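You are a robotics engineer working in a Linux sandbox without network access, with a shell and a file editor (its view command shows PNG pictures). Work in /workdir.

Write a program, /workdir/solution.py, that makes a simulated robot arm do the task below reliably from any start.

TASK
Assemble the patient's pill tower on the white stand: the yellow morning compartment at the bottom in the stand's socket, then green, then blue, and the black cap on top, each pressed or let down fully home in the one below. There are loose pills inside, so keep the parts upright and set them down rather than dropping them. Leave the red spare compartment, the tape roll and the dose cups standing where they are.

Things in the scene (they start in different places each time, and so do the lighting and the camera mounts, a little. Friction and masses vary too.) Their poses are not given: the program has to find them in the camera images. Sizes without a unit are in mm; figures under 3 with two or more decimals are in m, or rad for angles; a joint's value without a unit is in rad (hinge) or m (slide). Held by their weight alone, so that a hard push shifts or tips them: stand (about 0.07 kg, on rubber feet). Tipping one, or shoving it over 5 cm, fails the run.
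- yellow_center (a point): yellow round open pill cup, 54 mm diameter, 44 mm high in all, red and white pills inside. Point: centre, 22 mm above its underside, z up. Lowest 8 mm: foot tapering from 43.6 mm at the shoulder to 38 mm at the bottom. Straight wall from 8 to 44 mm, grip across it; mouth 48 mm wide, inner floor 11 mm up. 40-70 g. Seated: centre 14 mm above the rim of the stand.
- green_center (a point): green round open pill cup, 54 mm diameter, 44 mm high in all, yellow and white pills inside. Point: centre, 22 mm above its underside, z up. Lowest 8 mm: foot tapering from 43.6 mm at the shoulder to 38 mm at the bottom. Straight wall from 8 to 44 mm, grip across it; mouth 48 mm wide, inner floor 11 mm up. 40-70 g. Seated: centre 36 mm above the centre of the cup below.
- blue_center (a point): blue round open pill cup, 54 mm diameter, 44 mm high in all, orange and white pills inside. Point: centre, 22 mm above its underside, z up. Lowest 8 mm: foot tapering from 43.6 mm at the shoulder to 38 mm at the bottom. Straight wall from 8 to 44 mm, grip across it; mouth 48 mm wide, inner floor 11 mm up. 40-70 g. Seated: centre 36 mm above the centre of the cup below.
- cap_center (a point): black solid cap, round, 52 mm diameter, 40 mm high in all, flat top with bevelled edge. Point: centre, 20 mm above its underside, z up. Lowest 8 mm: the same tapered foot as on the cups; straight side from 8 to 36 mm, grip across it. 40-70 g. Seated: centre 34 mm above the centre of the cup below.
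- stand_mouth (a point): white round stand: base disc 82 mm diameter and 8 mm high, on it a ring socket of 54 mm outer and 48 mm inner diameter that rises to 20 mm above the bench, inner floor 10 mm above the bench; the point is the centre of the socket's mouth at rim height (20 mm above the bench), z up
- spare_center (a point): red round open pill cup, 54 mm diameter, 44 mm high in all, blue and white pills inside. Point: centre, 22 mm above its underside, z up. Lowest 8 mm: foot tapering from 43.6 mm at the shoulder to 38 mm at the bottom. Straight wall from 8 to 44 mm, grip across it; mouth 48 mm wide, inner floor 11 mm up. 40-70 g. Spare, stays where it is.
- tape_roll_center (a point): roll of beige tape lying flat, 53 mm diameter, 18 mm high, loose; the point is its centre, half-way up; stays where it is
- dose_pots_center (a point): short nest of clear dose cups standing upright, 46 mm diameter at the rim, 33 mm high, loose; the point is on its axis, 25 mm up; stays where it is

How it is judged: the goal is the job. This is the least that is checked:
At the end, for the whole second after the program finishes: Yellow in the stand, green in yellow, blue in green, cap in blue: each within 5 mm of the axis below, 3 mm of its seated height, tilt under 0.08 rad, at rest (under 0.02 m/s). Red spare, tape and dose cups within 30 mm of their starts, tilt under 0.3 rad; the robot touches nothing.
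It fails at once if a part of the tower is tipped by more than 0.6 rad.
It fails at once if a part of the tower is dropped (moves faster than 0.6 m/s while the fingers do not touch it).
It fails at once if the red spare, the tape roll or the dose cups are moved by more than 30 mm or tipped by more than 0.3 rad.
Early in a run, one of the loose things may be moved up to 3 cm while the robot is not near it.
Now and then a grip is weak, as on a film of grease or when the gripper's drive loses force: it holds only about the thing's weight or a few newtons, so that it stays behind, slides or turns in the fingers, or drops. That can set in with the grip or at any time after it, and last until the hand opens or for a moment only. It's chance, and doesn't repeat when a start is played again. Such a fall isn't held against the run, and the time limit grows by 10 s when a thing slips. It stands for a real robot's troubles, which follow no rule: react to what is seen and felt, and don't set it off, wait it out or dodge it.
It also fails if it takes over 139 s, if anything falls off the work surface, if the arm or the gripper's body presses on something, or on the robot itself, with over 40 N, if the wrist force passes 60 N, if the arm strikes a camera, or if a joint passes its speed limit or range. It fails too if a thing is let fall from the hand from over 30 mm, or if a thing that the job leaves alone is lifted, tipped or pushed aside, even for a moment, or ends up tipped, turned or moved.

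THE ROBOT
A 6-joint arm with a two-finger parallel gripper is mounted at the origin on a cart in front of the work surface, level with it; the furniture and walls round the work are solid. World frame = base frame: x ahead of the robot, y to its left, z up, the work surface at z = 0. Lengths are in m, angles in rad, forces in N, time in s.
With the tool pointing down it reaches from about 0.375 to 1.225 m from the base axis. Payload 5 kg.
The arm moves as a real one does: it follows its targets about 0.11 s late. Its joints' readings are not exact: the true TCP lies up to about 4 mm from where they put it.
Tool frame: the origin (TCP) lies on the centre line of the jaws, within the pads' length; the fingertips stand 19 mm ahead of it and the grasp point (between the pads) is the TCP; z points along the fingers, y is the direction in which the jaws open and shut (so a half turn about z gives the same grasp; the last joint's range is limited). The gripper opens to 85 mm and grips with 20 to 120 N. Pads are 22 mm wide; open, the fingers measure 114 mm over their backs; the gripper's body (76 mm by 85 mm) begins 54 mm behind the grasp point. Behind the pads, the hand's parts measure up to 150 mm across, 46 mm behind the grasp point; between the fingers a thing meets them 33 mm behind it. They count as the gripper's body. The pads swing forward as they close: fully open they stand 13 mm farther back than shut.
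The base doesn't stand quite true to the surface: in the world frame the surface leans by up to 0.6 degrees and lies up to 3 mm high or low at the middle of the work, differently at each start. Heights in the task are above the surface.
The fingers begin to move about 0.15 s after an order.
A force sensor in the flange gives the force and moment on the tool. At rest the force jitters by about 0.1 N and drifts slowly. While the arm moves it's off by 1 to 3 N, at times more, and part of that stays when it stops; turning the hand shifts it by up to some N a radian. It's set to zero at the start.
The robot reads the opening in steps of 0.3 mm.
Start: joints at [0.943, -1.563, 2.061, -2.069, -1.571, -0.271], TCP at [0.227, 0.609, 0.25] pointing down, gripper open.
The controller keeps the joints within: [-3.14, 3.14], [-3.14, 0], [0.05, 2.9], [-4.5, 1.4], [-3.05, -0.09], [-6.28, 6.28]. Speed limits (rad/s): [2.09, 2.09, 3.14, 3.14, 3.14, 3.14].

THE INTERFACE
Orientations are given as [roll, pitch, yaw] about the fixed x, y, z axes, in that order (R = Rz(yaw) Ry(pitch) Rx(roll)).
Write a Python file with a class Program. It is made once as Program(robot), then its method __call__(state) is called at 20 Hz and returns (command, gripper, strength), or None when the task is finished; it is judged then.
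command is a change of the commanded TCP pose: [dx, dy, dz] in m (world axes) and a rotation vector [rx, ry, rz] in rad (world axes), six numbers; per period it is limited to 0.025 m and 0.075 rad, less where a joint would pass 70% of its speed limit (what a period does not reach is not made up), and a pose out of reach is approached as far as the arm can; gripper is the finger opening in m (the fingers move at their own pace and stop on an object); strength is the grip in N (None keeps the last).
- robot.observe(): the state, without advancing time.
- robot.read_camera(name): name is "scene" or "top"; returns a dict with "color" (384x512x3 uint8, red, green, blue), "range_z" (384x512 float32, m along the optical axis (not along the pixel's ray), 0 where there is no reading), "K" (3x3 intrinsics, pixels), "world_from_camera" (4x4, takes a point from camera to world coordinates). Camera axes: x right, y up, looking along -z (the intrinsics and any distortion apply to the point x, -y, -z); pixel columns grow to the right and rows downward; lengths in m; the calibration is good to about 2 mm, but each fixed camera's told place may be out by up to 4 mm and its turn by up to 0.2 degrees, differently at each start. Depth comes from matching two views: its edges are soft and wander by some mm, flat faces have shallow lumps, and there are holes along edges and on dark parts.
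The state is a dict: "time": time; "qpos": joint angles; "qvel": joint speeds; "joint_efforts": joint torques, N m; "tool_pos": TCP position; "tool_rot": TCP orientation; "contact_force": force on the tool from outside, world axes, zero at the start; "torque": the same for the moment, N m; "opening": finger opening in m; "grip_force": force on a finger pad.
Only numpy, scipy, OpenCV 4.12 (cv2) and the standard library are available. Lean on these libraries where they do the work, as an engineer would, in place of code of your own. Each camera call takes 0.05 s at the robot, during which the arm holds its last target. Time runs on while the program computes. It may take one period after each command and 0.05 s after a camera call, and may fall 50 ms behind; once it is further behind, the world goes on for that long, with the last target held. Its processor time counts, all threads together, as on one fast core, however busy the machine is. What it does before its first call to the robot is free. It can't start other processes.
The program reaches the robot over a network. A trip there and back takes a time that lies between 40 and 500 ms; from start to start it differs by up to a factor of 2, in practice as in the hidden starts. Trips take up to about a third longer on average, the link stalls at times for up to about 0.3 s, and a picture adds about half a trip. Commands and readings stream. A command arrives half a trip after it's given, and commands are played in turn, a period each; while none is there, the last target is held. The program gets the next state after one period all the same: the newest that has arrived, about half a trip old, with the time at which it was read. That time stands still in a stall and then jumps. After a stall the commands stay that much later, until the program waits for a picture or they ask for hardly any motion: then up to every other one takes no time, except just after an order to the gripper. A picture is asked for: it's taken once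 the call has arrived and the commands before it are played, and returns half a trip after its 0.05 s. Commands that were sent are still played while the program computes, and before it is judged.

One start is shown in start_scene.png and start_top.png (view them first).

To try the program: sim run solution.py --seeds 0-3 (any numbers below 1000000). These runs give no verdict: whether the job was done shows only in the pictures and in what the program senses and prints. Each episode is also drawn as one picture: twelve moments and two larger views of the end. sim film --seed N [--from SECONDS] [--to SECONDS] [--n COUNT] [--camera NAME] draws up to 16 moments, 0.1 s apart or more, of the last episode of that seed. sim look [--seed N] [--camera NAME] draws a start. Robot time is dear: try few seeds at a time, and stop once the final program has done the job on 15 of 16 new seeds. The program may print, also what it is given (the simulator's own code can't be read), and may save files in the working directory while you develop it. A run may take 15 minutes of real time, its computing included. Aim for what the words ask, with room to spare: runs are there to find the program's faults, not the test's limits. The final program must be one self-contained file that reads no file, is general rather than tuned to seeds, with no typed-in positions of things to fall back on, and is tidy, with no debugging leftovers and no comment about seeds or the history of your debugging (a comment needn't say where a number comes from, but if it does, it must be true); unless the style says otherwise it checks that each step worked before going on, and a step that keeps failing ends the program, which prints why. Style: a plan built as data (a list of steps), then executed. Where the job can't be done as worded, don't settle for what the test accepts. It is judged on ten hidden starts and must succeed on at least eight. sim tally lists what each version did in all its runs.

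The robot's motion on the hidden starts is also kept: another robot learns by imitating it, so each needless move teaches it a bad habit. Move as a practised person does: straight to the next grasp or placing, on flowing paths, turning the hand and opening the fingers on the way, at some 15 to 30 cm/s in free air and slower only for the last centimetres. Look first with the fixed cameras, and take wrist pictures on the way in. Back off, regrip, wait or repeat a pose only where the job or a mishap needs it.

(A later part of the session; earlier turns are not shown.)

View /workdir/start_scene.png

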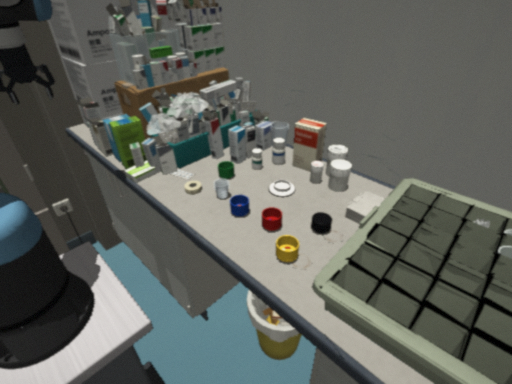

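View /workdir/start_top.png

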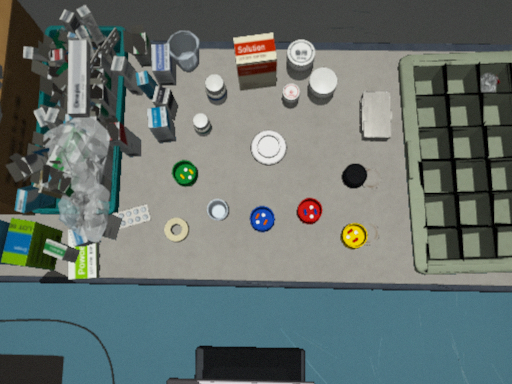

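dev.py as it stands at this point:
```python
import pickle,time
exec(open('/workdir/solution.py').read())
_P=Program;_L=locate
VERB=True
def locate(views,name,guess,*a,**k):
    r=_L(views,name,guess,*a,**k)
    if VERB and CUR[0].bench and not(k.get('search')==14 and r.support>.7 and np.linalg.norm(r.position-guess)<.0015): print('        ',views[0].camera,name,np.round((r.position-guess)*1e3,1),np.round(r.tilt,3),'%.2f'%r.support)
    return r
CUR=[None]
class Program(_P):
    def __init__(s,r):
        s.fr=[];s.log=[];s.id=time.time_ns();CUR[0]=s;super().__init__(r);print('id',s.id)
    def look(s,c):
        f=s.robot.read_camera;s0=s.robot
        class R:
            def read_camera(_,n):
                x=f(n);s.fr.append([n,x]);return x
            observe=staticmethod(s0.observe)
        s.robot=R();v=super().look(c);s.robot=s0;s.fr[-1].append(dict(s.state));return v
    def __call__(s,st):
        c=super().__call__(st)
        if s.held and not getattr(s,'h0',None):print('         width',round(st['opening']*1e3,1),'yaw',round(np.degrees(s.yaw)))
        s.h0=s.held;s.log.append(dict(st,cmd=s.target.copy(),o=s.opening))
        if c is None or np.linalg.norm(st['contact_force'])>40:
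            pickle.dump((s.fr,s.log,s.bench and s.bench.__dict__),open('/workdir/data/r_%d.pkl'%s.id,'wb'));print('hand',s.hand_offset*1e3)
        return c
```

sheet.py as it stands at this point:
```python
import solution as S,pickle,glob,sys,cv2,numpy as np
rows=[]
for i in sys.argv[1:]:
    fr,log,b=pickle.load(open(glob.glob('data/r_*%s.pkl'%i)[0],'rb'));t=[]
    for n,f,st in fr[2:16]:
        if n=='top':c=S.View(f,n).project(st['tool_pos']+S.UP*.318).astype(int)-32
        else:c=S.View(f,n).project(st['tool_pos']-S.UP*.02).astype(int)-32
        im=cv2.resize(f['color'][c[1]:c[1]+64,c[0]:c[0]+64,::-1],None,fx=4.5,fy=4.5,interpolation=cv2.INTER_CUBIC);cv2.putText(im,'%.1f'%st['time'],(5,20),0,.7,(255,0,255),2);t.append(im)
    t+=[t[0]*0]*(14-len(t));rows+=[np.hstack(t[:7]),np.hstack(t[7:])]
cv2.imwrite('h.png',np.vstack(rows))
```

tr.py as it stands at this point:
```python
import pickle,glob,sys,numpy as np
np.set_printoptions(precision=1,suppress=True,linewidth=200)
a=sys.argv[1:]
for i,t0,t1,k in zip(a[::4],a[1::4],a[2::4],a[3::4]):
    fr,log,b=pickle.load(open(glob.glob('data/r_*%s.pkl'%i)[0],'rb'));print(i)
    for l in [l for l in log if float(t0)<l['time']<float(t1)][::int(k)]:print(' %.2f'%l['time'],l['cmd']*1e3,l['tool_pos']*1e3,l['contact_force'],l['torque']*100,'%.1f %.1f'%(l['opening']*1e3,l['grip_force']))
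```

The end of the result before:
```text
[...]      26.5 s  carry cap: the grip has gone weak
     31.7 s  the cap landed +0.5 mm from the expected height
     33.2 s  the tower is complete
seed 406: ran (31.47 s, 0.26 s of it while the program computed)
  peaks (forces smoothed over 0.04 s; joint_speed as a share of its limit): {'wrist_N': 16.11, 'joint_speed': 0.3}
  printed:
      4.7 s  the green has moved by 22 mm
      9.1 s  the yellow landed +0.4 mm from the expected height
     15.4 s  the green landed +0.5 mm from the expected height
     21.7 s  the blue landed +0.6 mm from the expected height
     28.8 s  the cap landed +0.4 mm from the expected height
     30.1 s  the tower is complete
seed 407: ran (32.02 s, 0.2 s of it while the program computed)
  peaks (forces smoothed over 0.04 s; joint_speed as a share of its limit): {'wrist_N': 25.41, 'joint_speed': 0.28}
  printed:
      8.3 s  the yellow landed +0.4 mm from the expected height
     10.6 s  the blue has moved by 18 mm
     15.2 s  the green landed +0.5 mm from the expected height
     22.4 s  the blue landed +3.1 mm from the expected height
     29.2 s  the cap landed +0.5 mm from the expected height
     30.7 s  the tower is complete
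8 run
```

```bash
cd /workdir; sim run dev.py --seeds 402 | tail -16; f=$(ls data/r_* | tail -1); f=${f%.pkl}; python3 sheet.py ${f: -7}
```

View /workdir/h.png

```text
             scene blue [-0.  -0.  -0.3] [0. 0. 0.] 1.00
             scene green [ 0.7  0.6 -0. ] [0. 0. 0.] 0.77
     22.5 s  the blue landed +0.6 mm from the expected height
             scene blue [-0.2  0.2  0. ] [0.017 0.014 0.   ] 0.94
             scene red [-1.3 -1.1  0. ] [0. 0. 0.] 1.00
             width 50.9 yaw 39
             scene cap [-3.4 -2.9 -1.5] [-0.095  0.117 -0.   ] 0.83
             scene cap [-0.1 -0.3 -2.5] [0. 0. 0.] 0.77
             scene blue [-0.7 -0.5  0. ] [0. 0. 0.] 0.80
     29.6 s  the cap landed +3.2 mm from the expected height
             scene cap [ 1.9  1.2 -0.1] [ 0.034 -0.07   0.   ] 0.98
             scene cap [ 0.1 -0.2 -0.2] [-0.008 -0.006  0.   ] 0.98
     31.1 s  the tower is complete
    hand [-2.53170849e+00 -4.59040054e-01  4.99094624e-18]
seed 402 drawn, picture: /workdir/pics/film_109_402.png
1 run
```

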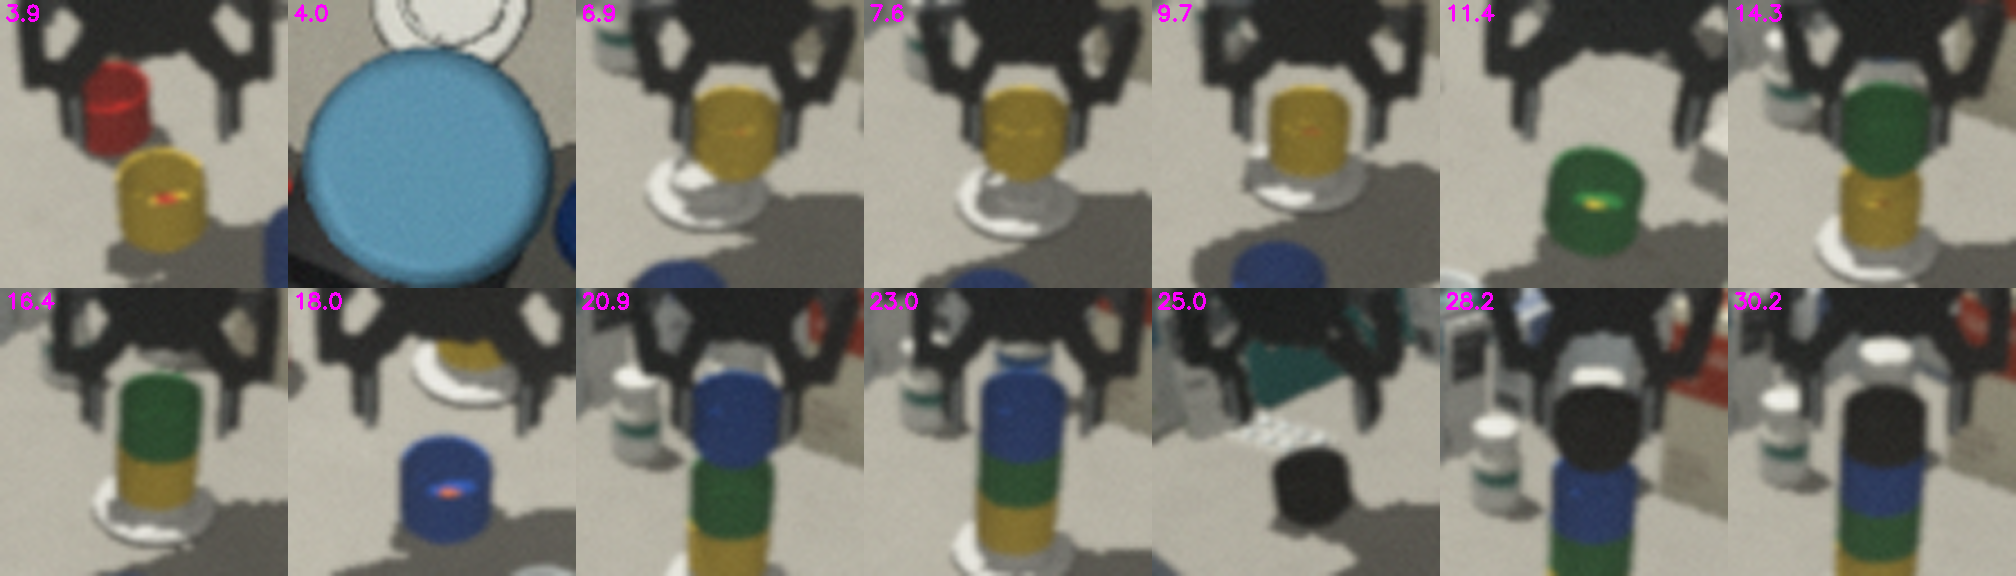

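```bash
cd /workdir; f=$(ls data/r_* | tail -1); f=${f%.pkl}; python3 tr.py ${f: -7} 25.9 30.2 2
```

```text
3172356
 25.93 [465.9 163.6  27.9] [465.8 163.6  28.2] [-0.1  1.5  0.6] [-3.5 -0.9 -0.4] 75.9 0.0
 26.02 [465.9 163.6  27.9] [465.8 163.6  27.9] [-0.3  1.4  0.5] [-4.5 -0.7 -1.1] 68.0 0.0
 26.12 [465.9 163.6  27.9] [465.9 163.6  27.9] [-0.4  0.9  1.7] [ 5.5 17.7 -2. ] 53.3 0.7
 26.23 [465.9 163.6  29.3] [466.1 163.6  28. ] [-1.4  1.5  4.6] [-3.6 22.2 -2. ] 50.9 20.3
 26.32 [465.9 163.6  35.8] [466.  163.6  28.1] [-0.5  1.6  2.7] [-4.   1.  -1.7] 50.9 20.4
 26.43 [466.  163.4  48.1] [465.8 163.6  28.9] [-0.7  1.3 -1. ] [-2.4 -0.2 -1.7] 50.9 21.9
 26.52 [468.8 159.7  62.2] [465.7 163.6  33.7] [-0.   1.7 -1.5] [-1.8 -0.8 -1.3] 51.1 6.2
 26.62 [476.9 149.2  78. ] [465.9 163.3  43.7] [-0.3  0.8 -1.9] [ 2.   1.7 -1.3] 50.6 28.1
 26.73 [489.  133.3  94.6] [467.9 160.8  56.9] [-1.8  2.1 -1.8] [ 9.6  9.  -1.5] 50.6 28.1
 26.82 [502.5 115.6 110.1] [474.2 152.7  71.9] [-1.3  1.3 -1.2] [ 9.8  9.1 -1.5] 50.6 28.1
 26.93 [516.6  97.1 124.3] [484.8 139.1  88.2] [-2.8  1.4 -0.8] [ 3.8  2.8 -1.7] 50.6 28.1
 27.02 [531.1  78.1 137.3] [497.8 122.3 104.1] [-1.   2.7 -1.4] [-0.5  0.4 -1.7] 50.6 28.1
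 27.12 [545.9  58.7 149.4] [511.6 104.2 118.7] [-0.9  3.3  0.2] [-2.4 -0.3 -2.2] 50.6 28.1
 27.23 [560.9  39.  160.6] [525.9  85.4 132.2] [ 0.   1.3 -0.8] [-1.8 -0.4 -2.3] 50.6 28.1
 27.32 [576.2  18.9 170.6] [540.5  66.2 144.7] [-0.6  0.7 -1.2] [-2.6 -0.4 -1.1] 50.6 28.1
 27.43 [591.9  -1.7 179.2] [555.5  46.6 156.3] [ 0.3  2.5 -0. ] [-2.4 -1.9 -1.1] 50.6 28.1
 27.52 [607.5 -22.1 185.3] [569.4  28.3 165.8] [0.3 0.6 0.2] [-2.2 -1.2 -2.1] 50.6 28.1
 27.62 [620.6 -39.3 187. ] [586.2   6.2 175.8] [-0.5  3.2  0.4] [-1.6 -2.3 -2.1] 50.6 28.1
 27.71 [629.3 -50.7 183.1] [599.1 -10.6 181.9] [1.3 1.1 0.5] [-13.8  -8.1  -2. ] 50.6 28.1
 27.82 [632.7 -55.1 176.1] [613.8 -30.  186.1] [-0.4 -0.8 -0.3] [-10.6  -7.6  -1.4] 50.6 28.1
 27.93 [633.1 -55.7 172.6] [625.3 -45.1 184.8] [0.2 1.2 0.6] [-18.2 -13.3  -2.2] 50.6 28.1
 28.02 [633.1 -55.7 172.3] [630.6 -52.3 179.7] [-0.4  0.9 -1.3] [-17.9 -11.8  -1.7] 50.6 28.1
 28.30 [633.1 -55.6 171.1] [633.  -55.6 172.2] [-0.3  1.4 -0.7] [-3.8 -1.8 -1.4] 50.6 28.1
 28.40 [633.1 -55.4 165.8] [633.  -55.7 172.2] [-0.5  1.7  0.2] [-3.8 -1.1 -1.6] 50.6 28.1
 28.50 [633.1 -55.4 160.4] [633.1 -55.6 171.2] [-0.6  1.4  0.2] [-3.3 -3.1 -1.8] 50.6 28.1
 28.60 [633.1 -55.4 159.3] [633.2 -55.5 167.6] [-0.3  2.   0.5] [-3.4 -0.4 -1. ] 50.6 28.1
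 28.70 [633.1 -55.4 159.3] [633.1 -55.4 162.4] [-0.5  1.6 -0.6] [-3.2  0.3 -0.5] 50.6 28.1
 28.78 [633.1 -55.4 158.1] [633.  -55.3 160. ] [-0.2  1.2 -0.5] [-3.7 -0.5 -0.9] 50.6 28.1
 28.80 [633.1 -55.4 157.4] [633.  -55.3 159.8] [-0.3  1.1 -0.6] [-3.4 -1.  -1.2] 50.6 28.1
 29.00 [633.1 -55.4 156.3] [633.1 -55.4 158.7] [-0.3  0.7 -0.4] [-1.5 -0.6 -1.2] 50.6 28.1
 29.10 [633.1 -55.4 155.7] [633.1 -55.4 158.1] [-0.8  1.3  0.5] [-2.4 -0.2 -1.2] 50.6 28.1
 29.20 [633.1 -55.4 154.5] [633.1 -55.4 156.9] [-0.6  0.7 -0.5] [-2.3 -1.9 -1.1] 50.6 28.1
 29.30 [633.1 -55.4 153.7] [633.1 -55.4 156.1] [-0.5  1.4 -0.2] [-2.4 -1.4 -1.4] 50.6 28.1
 29.38 [633.1 -55.4 152.9] [633.1 -55.4 155.3] [-0.6  1.5 -0.3] [-2.6 -1.7 -1.8] 50.6 28.1
 29.50 [633.1 -55.4 151.8] [633.1 -55.4 154.2] [-0.5  0.8 -0.3] [-3.2 -2.4 -1.3] 50.6 28.1
 29.59 [633.1 -55.4 153.4] [633.1 -55.4 153.4] [-0.6  1.4  4.3] [-7.1 12.7 -2. ] 50.6 28.6
 29.70 [633.1 -55.4 153.4] [633.6 -55.5 153.1] [-4.6  4.  18.2] [ 56.2 154.8  -4.9] 50.6 30.1
 29.80 [633.1 -55.4 153.4] [633.7 -55.6 153.3] [-3.2  3.1 10.5] [ 30.4 106.1  -3.9] 50.6 29.3
 29.90 [633.1 -55.4 153.4] [633.3 -55.5 153.5] [-0.3  1.2  1.1] [-11.1 -12.5  -1.4] 50.6 28.3
 30.00 [633.1 -55.4 154. ] [633.2 -55.4 153.5] [-0.6  1.6  0.4] [-3.  -0.8 -1.2] 62.6 0.0
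```

```bash
cd /workdir; sim run solution.py --seeds 408-415 | grep -v drawn; python3 - <<'E'
import cv2,numpy as np,glob
def g(i):
    f=sorted(glob.glob('pics/film_*_%d.png'%i),key=lambda s:int(s.split('_')[1]))[0];im=cv2.imread(f)[800:1030,770:1060];im=cv2.resize(im,None,fx=1.7,fy=1.7,interpolation=cv2.INTER_CUBIC);cv2.putText(im,str(i),(5,25),0,.8,(255,0,255),2);return im
cv2.imwrite('h.png',np.vstack([np.hstack([g(400+4*r+c) for c in range(4)]) for r in range(4)]))
E
sim tally | tail -8
```

View /workdir/h.png

```bash
cd /workdir; sed -n 1,100p solution.py; grep -n -i 'seed\|debug\|open(' solution.py
```

```text
seed 408: ran (30.68 s, 0.19 s of it while the program computed)
  peaks (forces smoothed over 0.04 s; joint_speed as a share of its limit): {'wrist_N': 22.8, 'joint_speed': 0.36}
  printed:
      8.8 s  the yellow landed +1.0 mm from the expected height
     15.2 s  the green landed +0.7 mm from the expected height
     21.6 s  the blue landed +0.4 mm from the expected height
     28.0 s  the cap landed +0.7 mm from the expected height
     29.4 s  the tower is complete
seed 409: ran (35.51 s, 0.18 s of it while the program computed)
  peaks (forces smoothed over 0.04 s; joint_speed as a share of its limit): {'wrist_N': 15.32, 'joint_speed': 0.31}
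  printed:
      3.7 s  the stand has moved by 21 mm
      8.4 s  the yellow landed +0.4 mm from the expected height
     11.9 s  carry green: the grip has gone weak
     18.5 s  the green landed +0.3 mm from the expected height
     25.2 s  the blue landed +0.5 mm from the expected height
     32.9 s  the cap landed -1.4 mm from the expected height
     34.2 s  the tower is complete
seed 410: ran (30.56 s, 0.21 s of it while the program computed)
  peaks (forces smoothed over 0.04 s; joint_speed as a share of its limit): {'wrist_N': 22.3, 'joint_speed': 0.27}
  printed:
      3.7 s  the stand has moved by 15 mm
      7.8 s  the yellow landed +0.7 mm from the expected height
     14.1 s  the green landed +0.4 mm from the expected height
     20.9 s  the blue landed +0.8 mm from the expected height
     27.9 s  the cap landed +0.5 mm from the expected height
     29.2 s  the tower is complete
seed 411: ran (30.74 s, 0.28 s of it while the program computed)
  peaks (forces smoothed over 0.04 s; joint_speed as a share of its limit): {'wrist_N': 16.69, 'joint_speed': 0.29}
  printed:
      3.8 s  the yellow has moved by 23 mm
      8.4 s  the yellow landed +0.9 mm from the expected height
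     14.7 s  the green landed +1.3 mm from the expected height
     21.2 s  the blue landed +1.0 mm from the expected height
     28.0 s  the cap landed +1.1 mm from the expected height
     29.4 s  the tower is complete
seed 412: ran (31.3 s, 0.22 s of it while the program computed)
  peaks (forces smoothed over 0.04 s; joint_speed as a share of its limit): {'wrist_N': 15.9, 'joint_speed': 0.27}
  printed:
      6.2 s  the stand has moved by 19 mm
      8.4 s  the yellow landed +0.5 mm from the expected height
     15.2 s  the green landed -0.2 mm from the expected height
     21.8 s  the blue landed +0.3 mm from the expected height
     28.4 s  the cap landed +0.4 mm from the expected height
     30.0 s  the tower is complete
seed 413: ran (31.36 s, 0.21 s of it while the program computed)
  peaks (forces smoothed over 0.04 s; joint_speed as a share of its limit): {'wrist_N': 18.38, 'joint_speed': 0.29}
  printed:
      3.2 s  the cap has moved by 26 mm
      8.4 s  the yellow landed +0.1 mm from the expected height
     15.1 s  the green landed +0.4 mm from the expected height
     21.2 s  the blue landed +2.5 mm from the expected height
     28.7 s  the cap landed -0.1 mm from the expected height
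     30.0 s  the tower is complete
seed 414: ran (33.35 s, 0.21 s of it while the program computed)
  peaks (forces smoothed over 0.04 s; joint_speed as a share of its limit): {'wrist_N': 18.72, 'joint_speed': 0.31}
  printed:
      4.4 s  the cap has moved by 28 mm
      8.7 s  the yellow landed +0.6 mm from the expected height
     16.7 s  the green landed +0.7 mm from the expected height
     23.2 s  the blue landed +0.5 mm from the expected height
     30.5 s  the cap landed +0.2 mm from the expected height
     32.0 s  the tower is complete
seed 415: ran (31.09 s, 0.21 s of it while the program computed)
  peaks (forces smoothed over 0.04 s; joint_speed as a share of its limit): {'wrist_N': 19.15, 'joint_speed': 0.28}
  printed:
      8.6 s  the yellow landed +0.0 mm from the expected height
     14.6 s  the green landed -0.4 mm from the expected height
     21.6 s  the blue landed +0.1 mm from the expected height
     28.4 s  the cap landed +0.3 mm from the expected height
     29.8 s  the tower is complete
8 run
version 4, dev.py: 2 runs, on seeds 0-1; peak wrist force 13 N, highest fall 1 mm, largest shift of a thing to be left alone 0 mm
version 5, cal.py: 4 runs, on seeds 3-6; peak wrist force 9 N, highest fall 0 mm, largest shift of a thing to be left alone 0 mm
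version 6, dev.py: 15 runs, on seeds 0,2-12,103,201,402; peak wrist force 22 N, highest fall 0 mm, largest shift of a thing to be left alone 0 mm
version 7, fault.py: 12 runs, on seeds 13-18; peak wrist force 68 N, highest fall 130 mm, largest shift of a thing to be left alone 0 mm
version 8, solution.py: 8 runs, on seeds 100-107; peak wrist force 20 N, highest fall 0 mm, largest shift of a thing to be left alone 0 mm
version 9, solution.py: 9 runs, on seeds 103,200-207; peak wrist force 21 N, highest fall 0 mm, largest shift of a thing to be left alone 0 mm
version 10, cap2.py: 40 runs, on seeds 300-339; peak wrist force 0 N, highest fall 0 mm, largest shift of a thing to be left alone 0 mm
version 11, solution.py as it stands: 16 runs, on seeds 400-415; peak wrist force 25 N, highest fall 0 mm, largest shift of a thing to be left alone 0 mm
```

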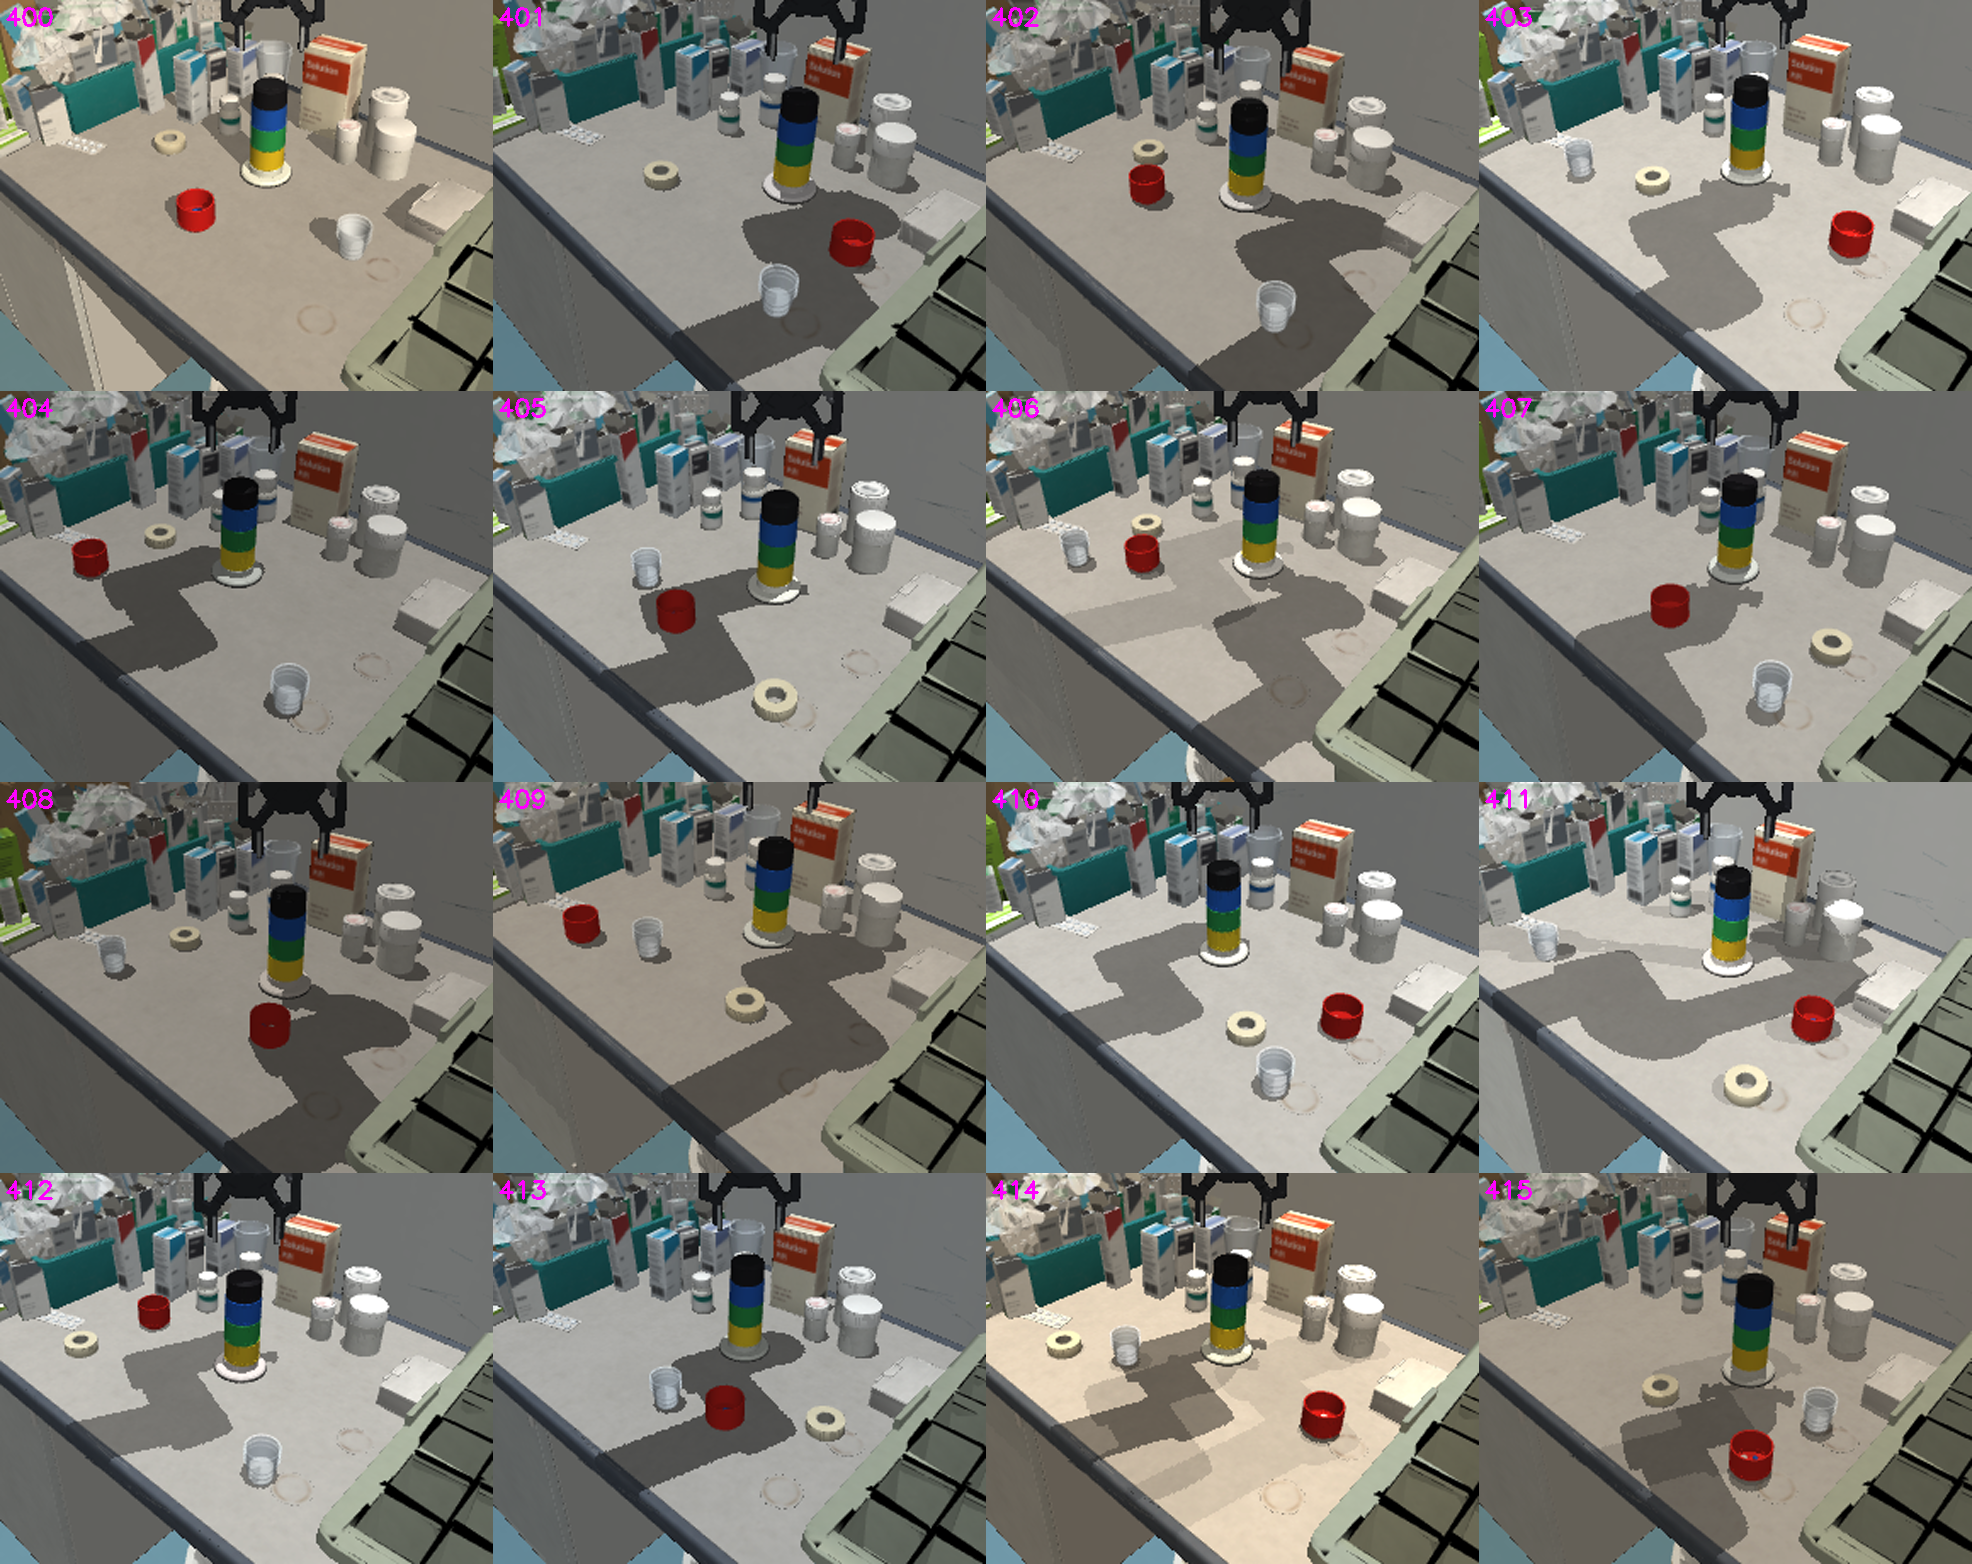

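```text
"""Stack the pill tower: yellow, green and blue cups and the black cap on the white stand.

Things are located by fitting their known outlines to the colour pictures. Depth is only
used for the bench plane, for coarse searches and for obstacles. Every part is looked at
just before it is gripped, again in the hand above the tower, is lowered until it is felt
to seat, and is checked once more after the fingers have opened.

A thing's position is the centre of its underside, in the top camera's version of the
world frame. `Program.hand_offset` takes the robot's own TCP reading into that frame.
"""
from collections import Counter, deque, namedtuple
from itertools import product

import cv2
import numpy as np
from scipy import ndimage, optimize
from scipy.spatial import KDTree
from scipy.spatial.transform import Rotation

cv2.setNumThreads(1)

UP = np.array([0.0, 0.0, 1.0])
PERIOD = 0.05

# ---------------------------------------------------------------------------- the job

TOWER = ("stand", "yellow", "green", "blue", "cap")
BELOW = dict(zip(TOWER[1:], TOWER))
CUPS = ("yellow", "green", "blue", "red")

Step = namedtuple("Step", "action part")
STACKING = ("approach", "grasp", "carry", "seat", "release")


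def plan_from(part, actions=STACKING):
    """The given actions for one part, then everything that comes after that part."""
    later = TOWER[TOWER.index(part) + 1:]
    return ([Step(action, part) for action in actions]
            + [Step(action, name) for name in later for action in STACKING]
            + [Step("withdraw", TOWER[-1])])


PLAN = [Step("survey", None)] + plan_from(TOWER[1])

# How to go on with a part after each kind of mishap. A search makes its own plan.
RECOVERY = {
    "weak": ("put_back", "grasp", "carry", "seat", "release"),
    "blocked": ("carry", "seat", "release"),
    "lost": ("search",),
}
MAX_MISHAPS = 4  # per part

# Rings (radius, height) whose hull gives the outline from above and from the side.
Shape = namedtuple("Shape", "radius height from_above from_side")
FOOT = (0.019, 0.0)
CUP = Shape(0.027, 0.044, ((0.027, 0.044),), (FOOT, (0.027, 0.008), (0.027, 0.044)))
CAP_RINGS = ((0.026, 0.008), (0.026, 0.036), (0.023, 0.040))
STAND_FACE = ((0.0395, 0.0055),)  # where the bright face of the base disc ends
LID_RIM = ((0.042, 0.0),)
SHAPES = {
    **dict.fromkeys(CUPS, CUP),
    "cap": Shape(0.026, 0.040, CAP_RINGS, (FOOT,) + CAP_RINGS),
    "stand": Shape(0.041, 0.020, STAND_FACE, STAND_FACE),
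    "lid": Shape(0.042, 0.0, LID_RIM, LID_RIM),  # the blue lid on the robot's wrist
}
LID_FROM_TCP = np.array([-0.0057, 0.0013, 0.318])  # in axes that turn with the first joint
FOOT_DEPTH = 0.008       # how far a seated foot reaches into the mouth below

GRIP_HEIGHT = 0.030      # TCP above a part's underside
GRIP_FORCE, WEAK_GRIP = 20.0, 6.0
OPEN, SHUT = 0.076, 0.030
FINGERTIP = 0.015        # ahead of the TCP at the widths used here
LOOK_GAP = 0.025         # fingertips above a part for the picture before the grasp
HOVER = 0.022            # a held part above its seat for the picture before seating
LIFT = 0.022             # straight rise before a part is moved sideways
LOW_THINGS = 0.050       # height assumed for small things, which depth flattens

SPEED, ACCELERATION, TURN_RATE = 0.28, 0.7, 1.2
TOUCH_FORCE, BUMP_FORCE = 4.0, 15.0


class Mishap(Exception):
    """A step did not work; `kind` names the entry of RECOVERY to go on with."""

    def __init__(self, kind, reason):
        super().__init__(reason)
        self.kind = kind


class GiveUp(Exception):
    """The job cannot be continued."""


def unit(vector):
    return vector / np.linalg.norm(vector, axis=-1, keepdims=True)


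def level(vector):
    return vector * [1.0, 1.0, 0.0]
```

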